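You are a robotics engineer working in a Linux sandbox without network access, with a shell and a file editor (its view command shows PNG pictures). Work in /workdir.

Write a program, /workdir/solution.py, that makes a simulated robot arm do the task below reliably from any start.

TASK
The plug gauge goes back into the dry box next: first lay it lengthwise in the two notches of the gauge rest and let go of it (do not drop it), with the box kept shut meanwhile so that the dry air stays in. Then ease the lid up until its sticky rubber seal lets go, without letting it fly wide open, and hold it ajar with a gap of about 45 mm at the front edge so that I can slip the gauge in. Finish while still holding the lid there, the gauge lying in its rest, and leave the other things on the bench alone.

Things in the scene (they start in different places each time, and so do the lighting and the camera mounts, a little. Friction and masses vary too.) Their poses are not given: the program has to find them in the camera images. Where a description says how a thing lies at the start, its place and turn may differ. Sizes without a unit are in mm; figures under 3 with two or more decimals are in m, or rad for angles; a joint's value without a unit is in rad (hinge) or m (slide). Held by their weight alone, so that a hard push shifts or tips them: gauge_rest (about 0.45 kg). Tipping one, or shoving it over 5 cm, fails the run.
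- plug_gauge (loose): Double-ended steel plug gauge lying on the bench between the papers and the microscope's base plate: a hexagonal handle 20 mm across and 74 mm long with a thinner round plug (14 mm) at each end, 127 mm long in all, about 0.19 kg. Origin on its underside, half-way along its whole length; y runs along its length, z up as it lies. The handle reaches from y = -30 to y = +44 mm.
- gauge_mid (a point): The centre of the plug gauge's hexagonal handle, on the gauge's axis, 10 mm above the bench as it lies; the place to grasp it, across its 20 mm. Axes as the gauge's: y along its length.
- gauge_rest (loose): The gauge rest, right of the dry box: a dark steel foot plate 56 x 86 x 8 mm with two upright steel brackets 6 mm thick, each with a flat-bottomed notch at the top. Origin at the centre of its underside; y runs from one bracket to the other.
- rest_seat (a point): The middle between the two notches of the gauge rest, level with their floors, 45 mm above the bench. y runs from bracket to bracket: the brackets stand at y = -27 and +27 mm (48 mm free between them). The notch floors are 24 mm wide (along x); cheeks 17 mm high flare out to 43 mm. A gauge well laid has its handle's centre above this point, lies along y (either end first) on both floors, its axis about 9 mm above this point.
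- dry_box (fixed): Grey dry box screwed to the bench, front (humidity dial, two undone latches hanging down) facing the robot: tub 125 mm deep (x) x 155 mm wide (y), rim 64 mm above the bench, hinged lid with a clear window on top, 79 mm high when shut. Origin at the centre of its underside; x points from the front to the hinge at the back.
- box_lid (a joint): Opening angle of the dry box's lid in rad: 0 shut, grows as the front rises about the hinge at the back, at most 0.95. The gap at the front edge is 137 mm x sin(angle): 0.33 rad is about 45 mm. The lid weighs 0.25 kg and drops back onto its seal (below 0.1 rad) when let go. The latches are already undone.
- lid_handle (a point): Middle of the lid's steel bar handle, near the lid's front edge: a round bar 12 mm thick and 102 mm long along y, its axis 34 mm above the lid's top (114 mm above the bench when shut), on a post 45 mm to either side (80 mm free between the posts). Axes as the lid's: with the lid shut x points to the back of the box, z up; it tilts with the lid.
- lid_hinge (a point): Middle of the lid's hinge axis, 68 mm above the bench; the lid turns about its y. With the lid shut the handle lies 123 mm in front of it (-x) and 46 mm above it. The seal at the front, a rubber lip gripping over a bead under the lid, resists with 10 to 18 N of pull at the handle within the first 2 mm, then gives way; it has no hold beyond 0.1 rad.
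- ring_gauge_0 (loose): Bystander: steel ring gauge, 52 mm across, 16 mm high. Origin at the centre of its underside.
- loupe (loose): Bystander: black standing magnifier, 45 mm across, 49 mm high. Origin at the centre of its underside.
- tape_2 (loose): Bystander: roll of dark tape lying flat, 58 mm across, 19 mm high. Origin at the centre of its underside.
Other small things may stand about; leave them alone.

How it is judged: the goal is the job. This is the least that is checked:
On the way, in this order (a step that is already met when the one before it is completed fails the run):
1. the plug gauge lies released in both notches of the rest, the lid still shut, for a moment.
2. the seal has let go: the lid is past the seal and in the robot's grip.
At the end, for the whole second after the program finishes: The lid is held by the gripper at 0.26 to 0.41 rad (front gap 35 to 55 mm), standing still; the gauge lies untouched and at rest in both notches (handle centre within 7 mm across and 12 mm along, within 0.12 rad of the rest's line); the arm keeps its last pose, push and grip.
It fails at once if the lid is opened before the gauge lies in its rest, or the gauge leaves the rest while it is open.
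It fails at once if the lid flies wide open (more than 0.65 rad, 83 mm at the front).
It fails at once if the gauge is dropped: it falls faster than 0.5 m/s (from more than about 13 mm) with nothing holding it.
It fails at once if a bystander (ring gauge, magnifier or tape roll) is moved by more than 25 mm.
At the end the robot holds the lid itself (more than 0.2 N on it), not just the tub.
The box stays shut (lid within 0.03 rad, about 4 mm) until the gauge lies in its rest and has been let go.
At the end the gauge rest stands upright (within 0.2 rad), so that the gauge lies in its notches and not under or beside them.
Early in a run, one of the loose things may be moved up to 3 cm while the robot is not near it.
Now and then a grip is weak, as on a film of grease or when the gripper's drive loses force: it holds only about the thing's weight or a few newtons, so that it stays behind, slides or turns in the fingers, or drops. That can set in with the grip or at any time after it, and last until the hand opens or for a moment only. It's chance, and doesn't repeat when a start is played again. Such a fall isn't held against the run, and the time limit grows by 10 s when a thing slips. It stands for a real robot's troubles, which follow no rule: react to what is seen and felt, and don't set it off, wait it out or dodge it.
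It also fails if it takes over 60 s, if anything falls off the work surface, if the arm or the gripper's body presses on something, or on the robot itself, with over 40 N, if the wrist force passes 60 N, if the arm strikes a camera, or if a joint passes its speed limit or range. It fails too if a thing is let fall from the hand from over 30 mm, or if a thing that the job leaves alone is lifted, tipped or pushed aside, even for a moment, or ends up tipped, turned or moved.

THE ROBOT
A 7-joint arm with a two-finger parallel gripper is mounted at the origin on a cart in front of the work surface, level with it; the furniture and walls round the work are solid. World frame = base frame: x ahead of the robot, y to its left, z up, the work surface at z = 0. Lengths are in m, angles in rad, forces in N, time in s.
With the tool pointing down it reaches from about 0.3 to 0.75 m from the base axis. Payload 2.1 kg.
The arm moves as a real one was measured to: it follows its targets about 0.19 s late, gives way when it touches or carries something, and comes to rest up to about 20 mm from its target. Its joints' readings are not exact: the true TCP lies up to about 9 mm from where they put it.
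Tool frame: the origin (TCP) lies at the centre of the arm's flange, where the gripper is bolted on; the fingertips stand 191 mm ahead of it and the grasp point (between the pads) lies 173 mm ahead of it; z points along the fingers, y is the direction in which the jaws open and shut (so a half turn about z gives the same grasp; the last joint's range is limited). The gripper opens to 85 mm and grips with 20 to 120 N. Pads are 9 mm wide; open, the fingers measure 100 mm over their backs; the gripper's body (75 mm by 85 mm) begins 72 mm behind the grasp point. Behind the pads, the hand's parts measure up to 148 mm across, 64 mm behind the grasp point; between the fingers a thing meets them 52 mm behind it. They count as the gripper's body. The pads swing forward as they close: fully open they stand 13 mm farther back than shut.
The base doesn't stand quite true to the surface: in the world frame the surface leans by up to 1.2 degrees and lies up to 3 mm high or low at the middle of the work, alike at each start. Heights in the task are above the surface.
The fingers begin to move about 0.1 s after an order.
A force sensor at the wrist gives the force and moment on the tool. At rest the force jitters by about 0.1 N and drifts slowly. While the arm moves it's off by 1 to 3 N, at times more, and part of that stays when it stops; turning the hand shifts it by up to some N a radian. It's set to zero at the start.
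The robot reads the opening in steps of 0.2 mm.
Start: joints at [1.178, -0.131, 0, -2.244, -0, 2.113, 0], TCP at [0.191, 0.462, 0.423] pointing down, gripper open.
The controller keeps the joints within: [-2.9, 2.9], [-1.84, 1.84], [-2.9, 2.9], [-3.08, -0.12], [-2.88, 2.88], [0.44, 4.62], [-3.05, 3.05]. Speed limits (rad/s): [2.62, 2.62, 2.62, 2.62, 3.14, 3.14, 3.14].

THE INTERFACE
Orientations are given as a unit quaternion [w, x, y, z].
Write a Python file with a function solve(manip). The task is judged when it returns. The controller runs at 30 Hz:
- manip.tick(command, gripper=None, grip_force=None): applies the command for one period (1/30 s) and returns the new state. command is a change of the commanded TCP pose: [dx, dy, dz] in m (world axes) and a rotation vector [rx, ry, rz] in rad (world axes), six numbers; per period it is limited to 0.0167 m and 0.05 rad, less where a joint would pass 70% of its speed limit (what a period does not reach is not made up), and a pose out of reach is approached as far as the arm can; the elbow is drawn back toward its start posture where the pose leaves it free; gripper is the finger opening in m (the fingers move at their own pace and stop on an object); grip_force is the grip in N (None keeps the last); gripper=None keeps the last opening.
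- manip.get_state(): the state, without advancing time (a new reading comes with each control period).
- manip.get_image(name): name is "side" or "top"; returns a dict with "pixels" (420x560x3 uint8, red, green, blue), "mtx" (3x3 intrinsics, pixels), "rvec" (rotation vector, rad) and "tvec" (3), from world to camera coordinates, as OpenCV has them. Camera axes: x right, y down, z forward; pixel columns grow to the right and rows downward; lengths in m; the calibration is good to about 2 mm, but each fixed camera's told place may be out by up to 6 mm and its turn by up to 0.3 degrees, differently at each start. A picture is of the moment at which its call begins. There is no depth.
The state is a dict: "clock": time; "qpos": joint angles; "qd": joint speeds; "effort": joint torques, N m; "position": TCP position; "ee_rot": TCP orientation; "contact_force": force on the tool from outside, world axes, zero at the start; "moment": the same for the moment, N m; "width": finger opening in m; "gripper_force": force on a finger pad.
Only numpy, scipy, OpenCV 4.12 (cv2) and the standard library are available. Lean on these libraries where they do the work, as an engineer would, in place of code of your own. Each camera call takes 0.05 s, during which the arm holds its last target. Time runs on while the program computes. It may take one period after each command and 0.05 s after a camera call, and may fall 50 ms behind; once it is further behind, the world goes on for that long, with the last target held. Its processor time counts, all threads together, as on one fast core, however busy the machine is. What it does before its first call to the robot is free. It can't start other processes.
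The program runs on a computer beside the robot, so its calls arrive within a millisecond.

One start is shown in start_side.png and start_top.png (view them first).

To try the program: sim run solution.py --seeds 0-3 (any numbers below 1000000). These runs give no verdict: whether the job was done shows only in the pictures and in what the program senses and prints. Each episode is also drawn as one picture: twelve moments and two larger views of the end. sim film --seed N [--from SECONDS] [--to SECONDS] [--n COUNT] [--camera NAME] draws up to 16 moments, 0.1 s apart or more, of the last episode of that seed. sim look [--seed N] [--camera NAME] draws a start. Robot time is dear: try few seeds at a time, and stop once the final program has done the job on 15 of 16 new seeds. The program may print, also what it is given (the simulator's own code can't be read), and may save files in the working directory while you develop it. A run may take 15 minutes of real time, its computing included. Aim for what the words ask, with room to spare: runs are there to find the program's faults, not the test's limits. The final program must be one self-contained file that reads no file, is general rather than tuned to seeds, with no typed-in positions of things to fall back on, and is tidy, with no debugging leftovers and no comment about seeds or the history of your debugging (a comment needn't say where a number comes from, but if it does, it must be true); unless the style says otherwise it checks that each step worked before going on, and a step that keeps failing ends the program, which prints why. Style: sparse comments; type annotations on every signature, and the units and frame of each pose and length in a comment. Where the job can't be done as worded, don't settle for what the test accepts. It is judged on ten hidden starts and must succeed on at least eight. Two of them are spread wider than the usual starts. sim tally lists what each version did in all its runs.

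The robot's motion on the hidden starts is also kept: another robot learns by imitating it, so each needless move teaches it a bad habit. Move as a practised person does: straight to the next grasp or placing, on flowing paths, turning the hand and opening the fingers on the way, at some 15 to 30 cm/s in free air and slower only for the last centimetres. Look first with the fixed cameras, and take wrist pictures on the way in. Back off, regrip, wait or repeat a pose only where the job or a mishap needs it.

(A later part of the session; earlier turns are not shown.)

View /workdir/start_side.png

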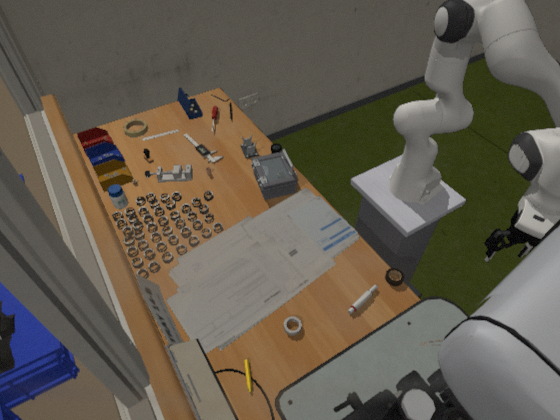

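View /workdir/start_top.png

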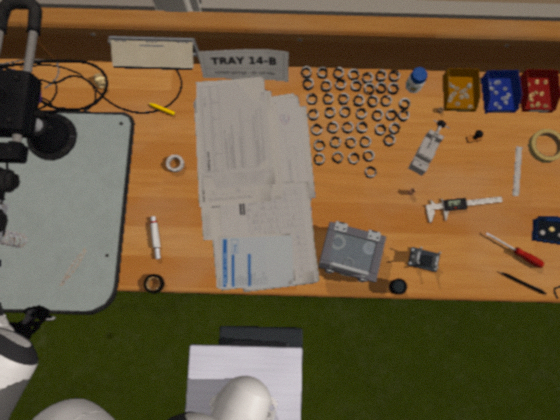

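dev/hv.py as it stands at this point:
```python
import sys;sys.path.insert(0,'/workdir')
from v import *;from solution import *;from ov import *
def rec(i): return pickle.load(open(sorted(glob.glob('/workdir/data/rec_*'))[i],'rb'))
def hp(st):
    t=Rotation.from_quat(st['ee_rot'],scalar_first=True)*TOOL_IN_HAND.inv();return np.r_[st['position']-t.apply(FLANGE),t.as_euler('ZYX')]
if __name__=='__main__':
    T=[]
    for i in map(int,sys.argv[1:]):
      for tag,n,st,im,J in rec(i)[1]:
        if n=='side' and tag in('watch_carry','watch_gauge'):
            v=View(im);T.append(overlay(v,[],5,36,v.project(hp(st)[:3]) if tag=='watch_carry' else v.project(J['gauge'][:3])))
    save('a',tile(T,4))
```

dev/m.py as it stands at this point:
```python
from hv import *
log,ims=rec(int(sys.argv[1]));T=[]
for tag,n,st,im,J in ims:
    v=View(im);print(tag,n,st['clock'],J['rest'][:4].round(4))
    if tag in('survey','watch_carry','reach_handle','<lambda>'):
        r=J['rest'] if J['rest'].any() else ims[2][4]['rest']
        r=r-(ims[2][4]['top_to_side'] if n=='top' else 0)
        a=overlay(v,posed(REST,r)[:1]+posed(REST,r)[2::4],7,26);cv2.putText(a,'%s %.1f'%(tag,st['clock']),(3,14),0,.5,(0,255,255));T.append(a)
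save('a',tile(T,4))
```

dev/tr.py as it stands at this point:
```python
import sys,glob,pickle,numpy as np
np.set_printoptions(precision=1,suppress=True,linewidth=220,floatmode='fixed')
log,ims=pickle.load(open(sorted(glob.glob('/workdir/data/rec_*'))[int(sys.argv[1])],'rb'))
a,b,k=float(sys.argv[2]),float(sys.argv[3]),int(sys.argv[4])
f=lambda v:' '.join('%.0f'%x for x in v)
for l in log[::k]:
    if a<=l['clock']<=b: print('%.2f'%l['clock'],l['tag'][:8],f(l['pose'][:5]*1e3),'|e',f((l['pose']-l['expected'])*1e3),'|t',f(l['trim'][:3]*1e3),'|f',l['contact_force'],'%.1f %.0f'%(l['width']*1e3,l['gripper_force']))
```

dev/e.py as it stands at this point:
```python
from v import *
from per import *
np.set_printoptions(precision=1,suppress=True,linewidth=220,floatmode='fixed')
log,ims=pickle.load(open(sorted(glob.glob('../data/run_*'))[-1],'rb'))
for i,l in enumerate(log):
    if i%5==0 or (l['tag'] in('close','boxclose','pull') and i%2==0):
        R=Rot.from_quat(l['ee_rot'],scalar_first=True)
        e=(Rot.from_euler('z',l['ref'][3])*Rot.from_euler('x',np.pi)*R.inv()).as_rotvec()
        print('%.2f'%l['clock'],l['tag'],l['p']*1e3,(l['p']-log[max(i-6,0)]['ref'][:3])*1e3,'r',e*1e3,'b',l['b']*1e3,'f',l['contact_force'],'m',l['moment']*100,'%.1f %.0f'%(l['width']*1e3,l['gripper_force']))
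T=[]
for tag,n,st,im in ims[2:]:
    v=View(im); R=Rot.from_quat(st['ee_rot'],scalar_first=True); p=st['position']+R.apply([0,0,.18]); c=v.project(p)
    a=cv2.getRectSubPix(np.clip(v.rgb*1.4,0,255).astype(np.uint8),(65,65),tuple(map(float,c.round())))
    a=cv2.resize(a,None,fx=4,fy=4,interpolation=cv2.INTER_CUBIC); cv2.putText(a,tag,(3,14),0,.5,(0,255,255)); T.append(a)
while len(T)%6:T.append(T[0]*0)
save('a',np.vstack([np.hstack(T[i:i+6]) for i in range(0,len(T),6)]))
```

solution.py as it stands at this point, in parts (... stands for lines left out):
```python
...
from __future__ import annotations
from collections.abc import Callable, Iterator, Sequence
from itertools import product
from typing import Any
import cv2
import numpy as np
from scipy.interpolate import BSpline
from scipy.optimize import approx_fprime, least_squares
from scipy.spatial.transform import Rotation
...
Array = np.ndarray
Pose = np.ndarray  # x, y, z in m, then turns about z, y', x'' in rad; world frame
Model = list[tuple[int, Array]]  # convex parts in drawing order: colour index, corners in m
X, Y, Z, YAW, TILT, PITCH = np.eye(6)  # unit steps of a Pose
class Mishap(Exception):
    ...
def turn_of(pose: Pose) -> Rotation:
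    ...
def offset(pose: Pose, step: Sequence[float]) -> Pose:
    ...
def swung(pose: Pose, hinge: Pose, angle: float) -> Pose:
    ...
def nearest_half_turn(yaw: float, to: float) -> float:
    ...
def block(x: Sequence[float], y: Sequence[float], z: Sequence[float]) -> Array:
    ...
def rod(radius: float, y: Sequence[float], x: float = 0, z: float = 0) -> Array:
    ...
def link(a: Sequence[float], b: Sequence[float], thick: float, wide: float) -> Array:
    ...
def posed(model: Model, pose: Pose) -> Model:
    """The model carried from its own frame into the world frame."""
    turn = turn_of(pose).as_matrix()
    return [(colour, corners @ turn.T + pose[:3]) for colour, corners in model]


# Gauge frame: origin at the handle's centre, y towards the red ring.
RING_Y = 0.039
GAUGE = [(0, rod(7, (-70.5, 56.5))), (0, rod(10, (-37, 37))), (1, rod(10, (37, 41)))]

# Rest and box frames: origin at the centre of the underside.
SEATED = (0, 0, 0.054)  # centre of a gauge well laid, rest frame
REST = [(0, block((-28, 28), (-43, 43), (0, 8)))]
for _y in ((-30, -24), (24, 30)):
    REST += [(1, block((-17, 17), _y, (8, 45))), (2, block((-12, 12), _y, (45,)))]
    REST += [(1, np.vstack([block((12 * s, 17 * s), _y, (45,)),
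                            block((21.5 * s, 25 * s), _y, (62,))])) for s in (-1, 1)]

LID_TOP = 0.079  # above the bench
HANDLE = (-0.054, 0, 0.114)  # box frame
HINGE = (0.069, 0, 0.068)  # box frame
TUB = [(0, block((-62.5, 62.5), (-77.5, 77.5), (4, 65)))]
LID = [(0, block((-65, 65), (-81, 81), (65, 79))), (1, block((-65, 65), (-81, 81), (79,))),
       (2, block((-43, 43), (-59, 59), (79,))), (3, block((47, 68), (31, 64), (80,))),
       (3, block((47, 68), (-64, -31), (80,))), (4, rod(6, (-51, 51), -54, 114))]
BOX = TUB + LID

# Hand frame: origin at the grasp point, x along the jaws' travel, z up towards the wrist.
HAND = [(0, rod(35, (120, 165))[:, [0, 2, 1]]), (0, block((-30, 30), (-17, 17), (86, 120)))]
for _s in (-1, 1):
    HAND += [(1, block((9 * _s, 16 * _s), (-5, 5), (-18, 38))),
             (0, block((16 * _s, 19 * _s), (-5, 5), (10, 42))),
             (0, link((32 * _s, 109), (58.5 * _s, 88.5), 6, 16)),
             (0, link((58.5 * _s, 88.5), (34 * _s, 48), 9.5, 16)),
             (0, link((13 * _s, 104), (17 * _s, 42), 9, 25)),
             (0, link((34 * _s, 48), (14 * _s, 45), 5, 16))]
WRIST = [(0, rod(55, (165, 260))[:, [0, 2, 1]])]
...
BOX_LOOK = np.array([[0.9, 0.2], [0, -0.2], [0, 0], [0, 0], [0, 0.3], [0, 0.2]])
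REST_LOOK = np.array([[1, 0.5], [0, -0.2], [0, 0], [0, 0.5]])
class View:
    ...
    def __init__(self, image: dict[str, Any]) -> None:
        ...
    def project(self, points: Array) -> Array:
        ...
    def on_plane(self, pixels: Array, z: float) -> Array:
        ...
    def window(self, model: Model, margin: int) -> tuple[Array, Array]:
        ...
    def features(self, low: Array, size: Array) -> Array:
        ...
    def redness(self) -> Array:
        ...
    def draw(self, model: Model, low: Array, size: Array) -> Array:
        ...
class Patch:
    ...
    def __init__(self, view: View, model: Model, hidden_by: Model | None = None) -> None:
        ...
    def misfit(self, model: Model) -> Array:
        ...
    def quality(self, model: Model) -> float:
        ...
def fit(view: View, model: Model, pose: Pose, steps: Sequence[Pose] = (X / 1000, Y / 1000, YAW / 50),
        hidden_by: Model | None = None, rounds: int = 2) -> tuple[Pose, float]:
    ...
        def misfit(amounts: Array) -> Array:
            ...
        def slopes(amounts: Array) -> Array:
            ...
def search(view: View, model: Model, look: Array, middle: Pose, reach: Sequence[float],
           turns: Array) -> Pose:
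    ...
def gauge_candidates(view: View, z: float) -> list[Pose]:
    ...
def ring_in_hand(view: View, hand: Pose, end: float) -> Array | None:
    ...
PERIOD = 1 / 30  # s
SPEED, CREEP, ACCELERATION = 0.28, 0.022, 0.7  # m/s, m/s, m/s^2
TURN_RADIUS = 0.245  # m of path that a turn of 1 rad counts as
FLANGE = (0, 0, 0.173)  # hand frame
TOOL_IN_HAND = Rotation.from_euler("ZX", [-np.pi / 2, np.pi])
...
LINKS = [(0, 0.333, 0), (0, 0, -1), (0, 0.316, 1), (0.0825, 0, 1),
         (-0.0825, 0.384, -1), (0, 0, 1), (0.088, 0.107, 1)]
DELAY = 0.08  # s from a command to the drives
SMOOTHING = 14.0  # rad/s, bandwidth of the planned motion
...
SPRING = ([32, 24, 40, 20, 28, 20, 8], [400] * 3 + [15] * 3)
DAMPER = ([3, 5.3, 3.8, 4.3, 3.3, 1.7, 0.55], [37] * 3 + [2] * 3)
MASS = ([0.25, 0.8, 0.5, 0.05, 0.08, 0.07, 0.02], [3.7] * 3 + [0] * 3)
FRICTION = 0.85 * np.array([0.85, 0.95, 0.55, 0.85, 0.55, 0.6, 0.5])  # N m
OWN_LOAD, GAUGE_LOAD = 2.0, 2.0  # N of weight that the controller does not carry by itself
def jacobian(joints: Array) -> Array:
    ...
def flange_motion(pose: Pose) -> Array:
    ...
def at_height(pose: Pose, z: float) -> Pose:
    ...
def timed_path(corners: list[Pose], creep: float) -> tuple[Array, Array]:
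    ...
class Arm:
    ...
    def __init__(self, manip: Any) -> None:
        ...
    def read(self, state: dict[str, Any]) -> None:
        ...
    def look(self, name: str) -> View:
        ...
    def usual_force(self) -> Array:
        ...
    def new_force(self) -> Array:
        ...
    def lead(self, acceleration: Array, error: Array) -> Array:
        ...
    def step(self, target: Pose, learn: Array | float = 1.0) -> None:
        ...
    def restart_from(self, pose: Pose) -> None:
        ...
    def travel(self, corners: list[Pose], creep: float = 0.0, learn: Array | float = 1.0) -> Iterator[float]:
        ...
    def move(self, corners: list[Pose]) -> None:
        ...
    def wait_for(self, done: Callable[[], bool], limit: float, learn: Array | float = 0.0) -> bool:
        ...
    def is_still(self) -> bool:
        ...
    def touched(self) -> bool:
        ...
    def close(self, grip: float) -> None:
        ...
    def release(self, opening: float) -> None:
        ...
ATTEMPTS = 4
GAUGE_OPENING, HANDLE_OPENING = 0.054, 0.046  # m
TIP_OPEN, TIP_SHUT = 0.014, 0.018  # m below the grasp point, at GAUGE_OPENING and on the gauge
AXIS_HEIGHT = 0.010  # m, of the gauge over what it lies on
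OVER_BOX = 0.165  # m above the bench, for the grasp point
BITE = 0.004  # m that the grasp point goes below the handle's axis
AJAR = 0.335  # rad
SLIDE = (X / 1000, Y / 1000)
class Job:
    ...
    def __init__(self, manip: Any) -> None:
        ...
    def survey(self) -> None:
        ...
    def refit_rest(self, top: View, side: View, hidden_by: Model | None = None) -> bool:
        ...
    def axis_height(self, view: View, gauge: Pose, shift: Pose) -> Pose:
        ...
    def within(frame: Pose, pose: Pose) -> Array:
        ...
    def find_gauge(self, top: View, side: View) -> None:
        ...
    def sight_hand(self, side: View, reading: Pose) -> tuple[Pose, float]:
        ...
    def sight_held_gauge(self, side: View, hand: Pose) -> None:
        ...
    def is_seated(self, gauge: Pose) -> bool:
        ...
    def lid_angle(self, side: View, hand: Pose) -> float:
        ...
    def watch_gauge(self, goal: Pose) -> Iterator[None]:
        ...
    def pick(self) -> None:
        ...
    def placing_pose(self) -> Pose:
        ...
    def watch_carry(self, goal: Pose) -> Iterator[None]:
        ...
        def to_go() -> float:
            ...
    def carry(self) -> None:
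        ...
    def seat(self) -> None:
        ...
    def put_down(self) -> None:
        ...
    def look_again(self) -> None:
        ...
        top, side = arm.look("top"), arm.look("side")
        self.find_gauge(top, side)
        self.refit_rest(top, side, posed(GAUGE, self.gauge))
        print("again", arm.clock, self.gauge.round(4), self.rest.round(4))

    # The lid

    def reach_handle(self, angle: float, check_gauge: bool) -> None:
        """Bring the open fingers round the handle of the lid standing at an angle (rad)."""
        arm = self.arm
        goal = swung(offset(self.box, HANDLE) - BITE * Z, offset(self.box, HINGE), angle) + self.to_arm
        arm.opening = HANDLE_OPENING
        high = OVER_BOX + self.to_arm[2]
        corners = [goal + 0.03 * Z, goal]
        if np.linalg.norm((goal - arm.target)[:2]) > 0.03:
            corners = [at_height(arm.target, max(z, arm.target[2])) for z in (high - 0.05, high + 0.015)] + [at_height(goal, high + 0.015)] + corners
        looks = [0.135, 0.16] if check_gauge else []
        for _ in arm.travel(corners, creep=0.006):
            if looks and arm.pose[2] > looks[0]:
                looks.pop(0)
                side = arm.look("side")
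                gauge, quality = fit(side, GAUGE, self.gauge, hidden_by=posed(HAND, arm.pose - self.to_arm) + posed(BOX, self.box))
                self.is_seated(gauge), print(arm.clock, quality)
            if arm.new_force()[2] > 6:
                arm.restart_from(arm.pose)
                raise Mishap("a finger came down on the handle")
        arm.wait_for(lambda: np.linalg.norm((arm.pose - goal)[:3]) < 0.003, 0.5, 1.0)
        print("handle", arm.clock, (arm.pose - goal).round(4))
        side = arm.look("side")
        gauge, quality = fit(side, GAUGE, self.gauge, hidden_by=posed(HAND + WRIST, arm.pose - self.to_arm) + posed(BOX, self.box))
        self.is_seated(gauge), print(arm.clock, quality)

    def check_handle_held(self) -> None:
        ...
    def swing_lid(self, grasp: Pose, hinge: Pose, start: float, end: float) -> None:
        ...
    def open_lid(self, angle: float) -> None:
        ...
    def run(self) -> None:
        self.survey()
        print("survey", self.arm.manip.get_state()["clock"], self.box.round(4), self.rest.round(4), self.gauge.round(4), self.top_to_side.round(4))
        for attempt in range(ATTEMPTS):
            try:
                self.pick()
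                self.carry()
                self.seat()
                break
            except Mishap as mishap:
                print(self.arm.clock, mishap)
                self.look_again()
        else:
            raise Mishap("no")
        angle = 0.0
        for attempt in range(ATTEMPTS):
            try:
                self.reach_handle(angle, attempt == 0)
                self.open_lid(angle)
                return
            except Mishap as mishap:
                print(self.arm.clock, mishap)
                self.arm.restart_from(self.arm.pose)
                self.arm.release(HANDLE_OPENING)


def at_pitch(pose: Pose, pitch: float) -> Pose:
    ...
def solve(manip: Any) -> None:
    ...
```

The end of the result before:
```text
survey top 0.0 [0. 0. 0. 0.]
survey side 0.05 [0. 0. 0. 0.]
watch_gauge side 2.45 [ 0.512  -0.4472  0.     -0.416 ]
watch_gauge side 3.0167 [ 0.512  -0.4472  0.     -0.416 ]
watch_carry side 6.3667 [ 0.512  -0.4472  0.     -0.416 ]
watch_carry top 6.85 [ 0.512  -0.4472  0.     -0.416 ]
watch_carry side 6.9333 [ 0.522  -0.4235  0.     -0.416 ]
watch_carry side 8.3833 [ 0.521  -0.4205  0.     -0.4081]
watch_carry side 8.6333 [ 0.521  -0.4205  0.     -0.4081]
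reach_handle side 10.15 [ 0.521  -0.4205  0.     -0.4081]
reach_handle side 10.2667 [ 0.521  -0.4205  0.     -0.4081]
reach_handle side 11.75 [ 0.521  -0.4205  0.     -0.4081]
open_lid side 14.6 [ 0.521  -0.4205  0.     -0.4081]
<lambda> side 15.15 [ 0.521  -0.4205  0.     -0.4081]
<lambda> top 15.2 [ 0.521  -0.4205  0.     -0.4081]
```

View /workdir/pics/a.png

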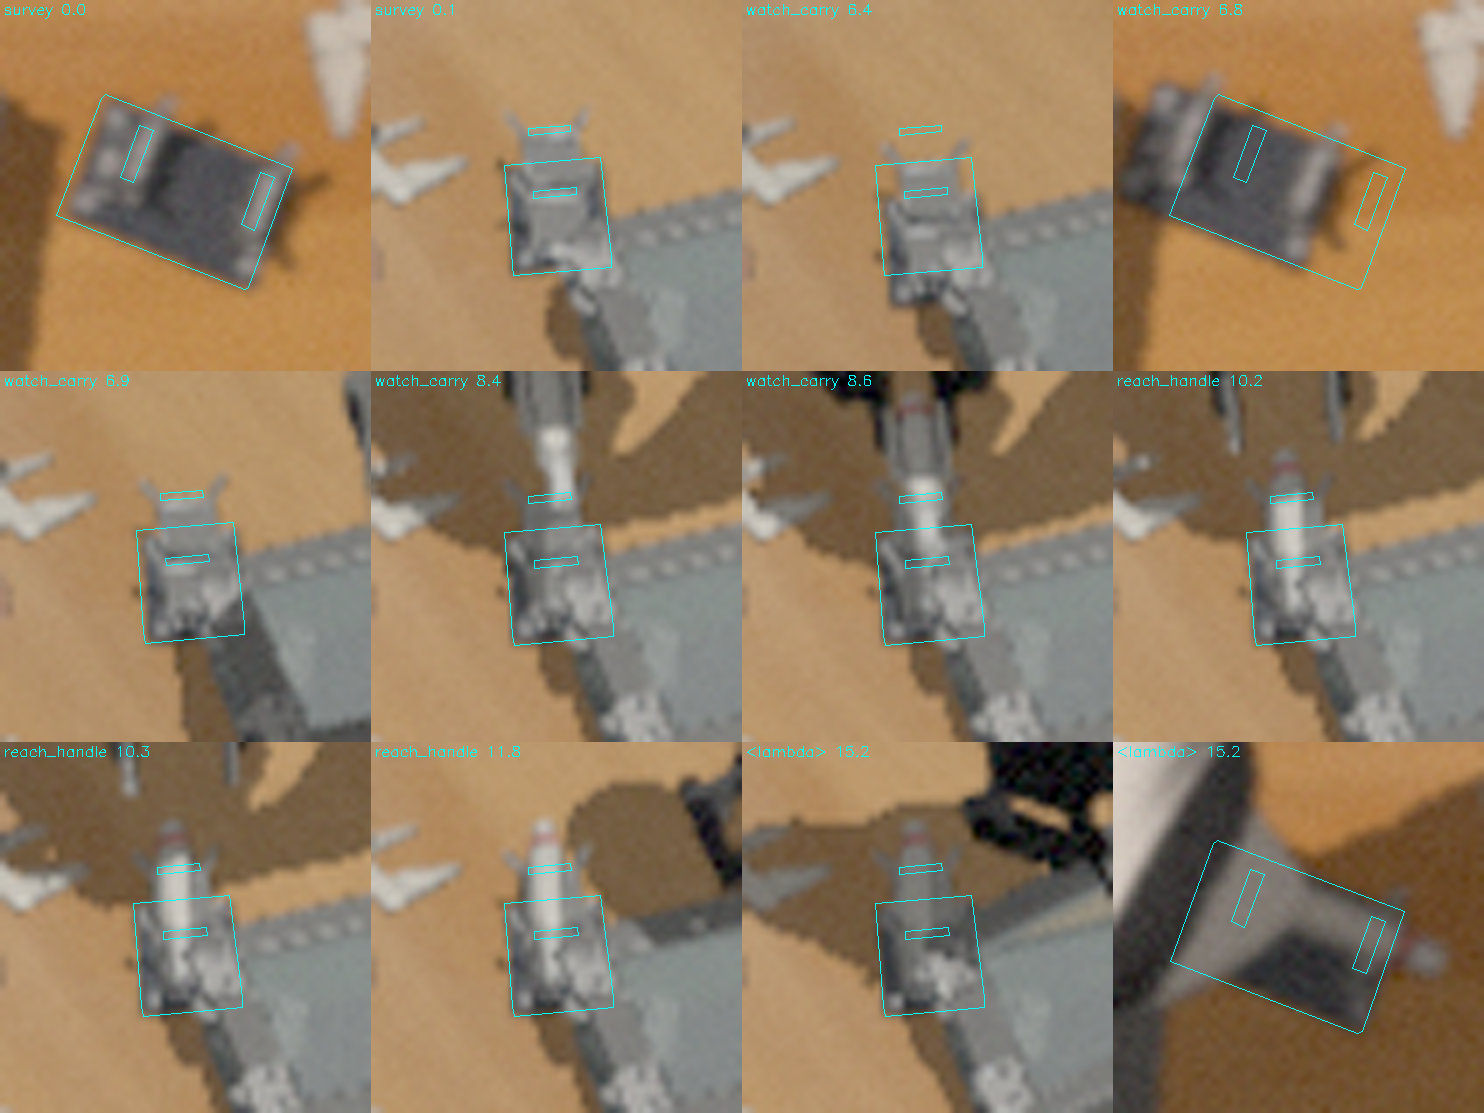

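```bash
cd /workdir/dev; cat > m.py <<'E'
from hv import *
T=[];U=[]
for i in map(int,sys.argv[1:]):
  log,ims=rec(i)
  for tag,n,st,im,J in ims:
    if tag=='open_lid':
        v=View(im);b=J['box'];m=posed(TUB,b)+posed(LID,swung(b,offset(b,HINGE),.33));c=v.project(b[:3]+[0,0,.08])
        T.append(overlay(v,[],8,32,c));U.append(overlay(v,m,8,32,c))
  z=[l for l in log if l['tag']=='open_lid'];print((z[14]['pose']-z[0]['pose']).round(4))
save('a',tile(T+U,len(T)))
E
python3 m.py -3 -2 -1
```

View /workdir/pics/a.png

```text
[ 0.0019  0.0009 -0.0015  0.0048 -0.0005 -0.0027]
[ 0.0018 -0.0011 -0.0013  0.0011 -0.0045 -0.0038]
[ 0.0029  0.0001 -0.0013  0.0058 -0.0056 -0.0038]
```

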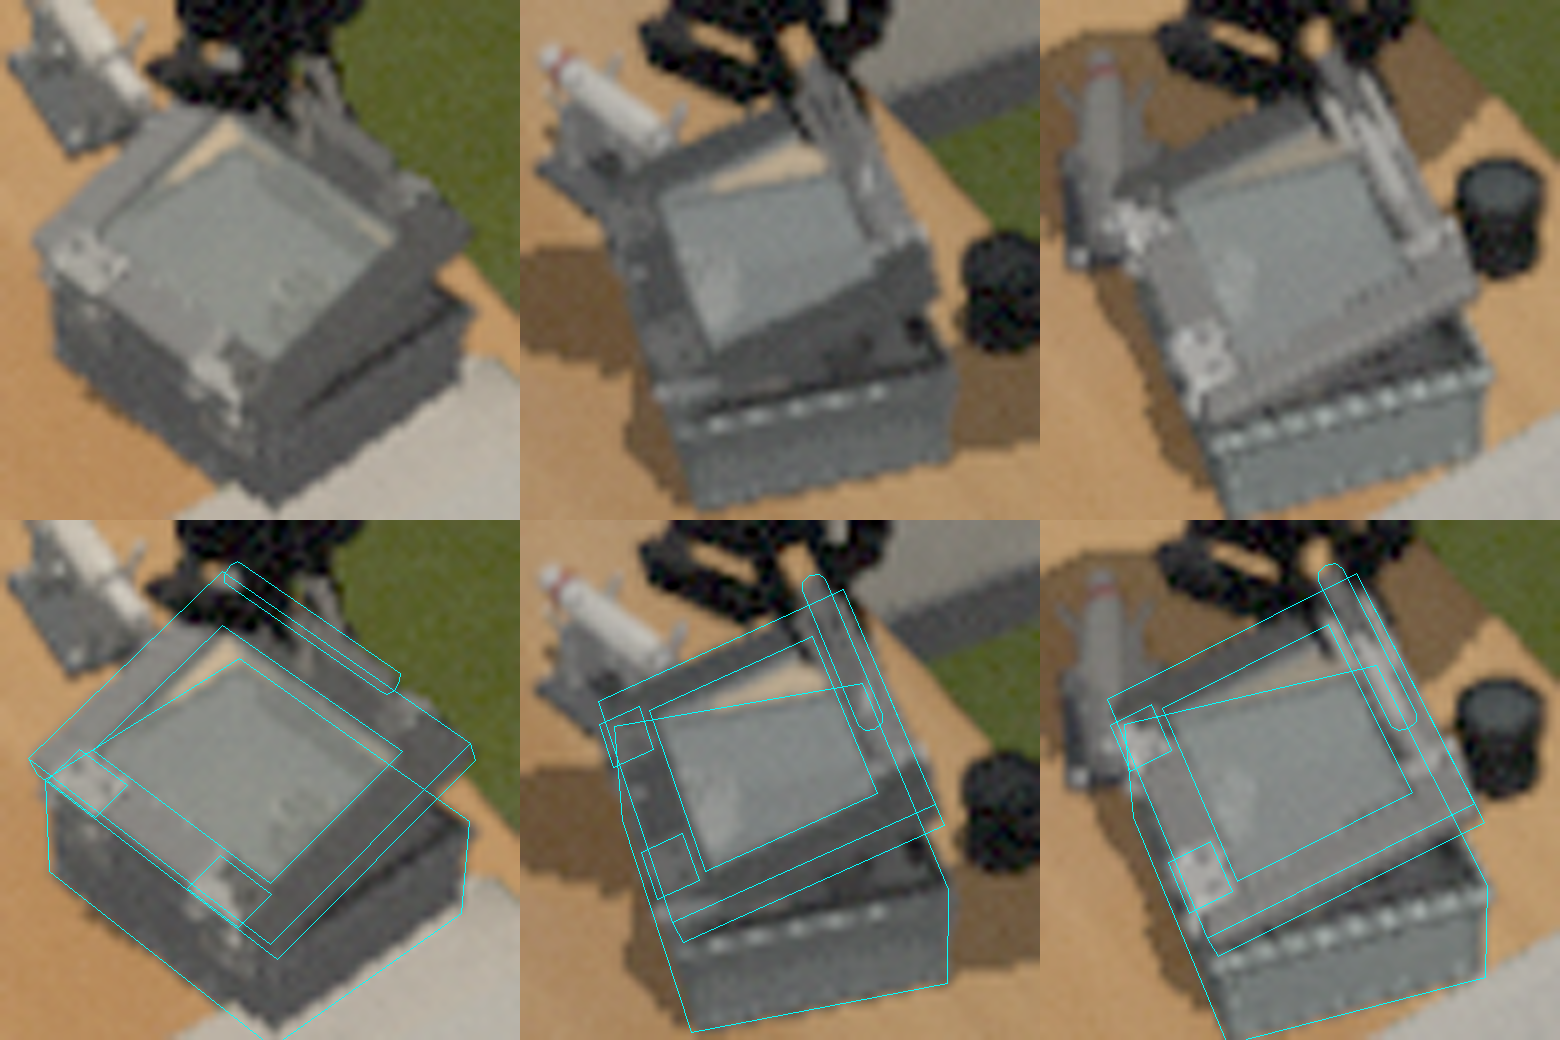

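```bash
cd /workdir/dev; python3 - <<'E'
s=open('p1.py').read()
s=s.replace("HANDLE = (-0.054,","HANDLE = (-0.052,").replace("HINGE = (0.069,","HINGE = (0.071,").replace("(-51, 51), -54, 114","(-51, 51), -52, 114")
s=s.replace('BOX = TUB + LID\n','''BOX = TUB + LID
LID_EDGES = [(0, np.linspace(*block(x, y, (z,)), 16)) for x, y, z in (
    ((-42, 15), (59,), 79), ((-42, 15), (-59,), 77), ((-43,), (5, 55), 77),
    ((-62, 15), (81,), 79), ((-62, 15), (81,), 66), ((-45, 15), (-81,), 79), ((-65,), (55, 80), 79))]
''')
s+='''

def lid_angle(view: View, box: Pose) -> float:
    """The opening (rad) at which the lid's straight edges lie best on edges in the picture."""
    picture = np.sqrt(cv2.GaussianBlur(view.rgb, (0, 0), 0.6))
    angles = np.arange(-0.02, 0.62, 0.01)
    edges = view.project(np.array([[points for _, points in posed(LID_EDGES, swung(box, offset(box, HINGE), angle))]
                                   for angle in angles]))
    normals = (edges[:, :, -1:] - edges[:, :, :1])[..., ::-1] * [1, -1]
    normals /= np.linalg.norm(normals, axis=-1, keepdims=True)
    left, right = (cv2.remap(picture, (edges + side * normals).astype(np.float32).reshape(len(angles), -1, 2),
                             None, cv2.INTER_LINEAR) for side in (-0.8, 0.8))
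    steps = np.linalg.norm((left - right).reshape(*edges.shape[:3], 3).mean(2), axis=-1)
    score = np.sqrt(steps).sum(1)
    DBG[:] = [score]
    return float(angles[score.argmax()])
DBG=[]
'''
open('p1.py','w').write(s)
E
cat p1.py p2.py > ../solution.py; cat > n.py <<'E'
from hv import *
import solution as S
np.set_printoptions(linewidth=250)
for i in range(len(glob.glob('/workdir/data/rec_*'))):
  log,ims=rec(i)
  b=ims[-1][4]['box'];o=[]
  for tag,n,st,im,J in ims:
    if n=='side' and tag in('survey','open_lid','reach_handle','<lambda>'):
        a=lid_angle(View(im),b);o.append('%s %.2f'%(tag[:4],a))
        if tag=='open_lid':sc=S.DBG[0]
  print(i,o)
  if i>1:print((sc[::2]*10).astype(int))
log,ims=pickle.load(open(glob.glob('../data/run_*')[0],'rb'))
b=fit(View(ims[0][3]),BOX,np.array([.46,-.29,0,.04,0,0]),rounds=3)[0]
print([(t,round(lid_angle(View(im),b),2)) for t,n,st,im in ims if n=='side'])
E
python3 n.py
```

```text
0 ['surv -0.01', '<lam 0.02']
1 ['surv 0.08', '<lam 0.02']
2 ['surv 0.08', 'reac 0.05', 'reac 0.03', 'reac 0.03', 'open 0.29', '<lam 0.26']
[55 56 61 65 65 61 51 49 44 50 62 70 76 80 81 81 81 79 75 69 65 61 55 50 50 50 49 49 50 50 50 52]
3 ['surv -0.01', 'reac 0.00', 'reac 0.00', 'reac -0.01', 'open 0.28', '<lam 0.28']
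[75 82 86 84 76 64 50 45 54 60 66 74 79 85 88 90 89 84 80 79 75 69 60 56 53 52 55 57 54 51 52 54]
4 ['surv -0.01', 'reac -0.02', 'reac -0.02', 'reac -0.02', 'open 0.32', '<lam 0.31']
[76 72 73 73 70 63 53 51 55 58 60 64 68 72 76 79 81 81 80 76 74 71 67 61 57 54 54 50 50 48 49 46]
[('', 0.06), ('approach', 0.06), ('down', 0.06), ('close', 0.06), ('lift', 0.06), ('carry1', 0.06), ('carry2', 0.03), ('carry3', 0.04), ('carry4', 0.04), ('place', 0.04), ('open', 0.04), ('tobox', 0.07), ('boxdown', 0.06), ('boxclose', 0.07), ('pull', 0.21), ('hold', 0.21)]
```

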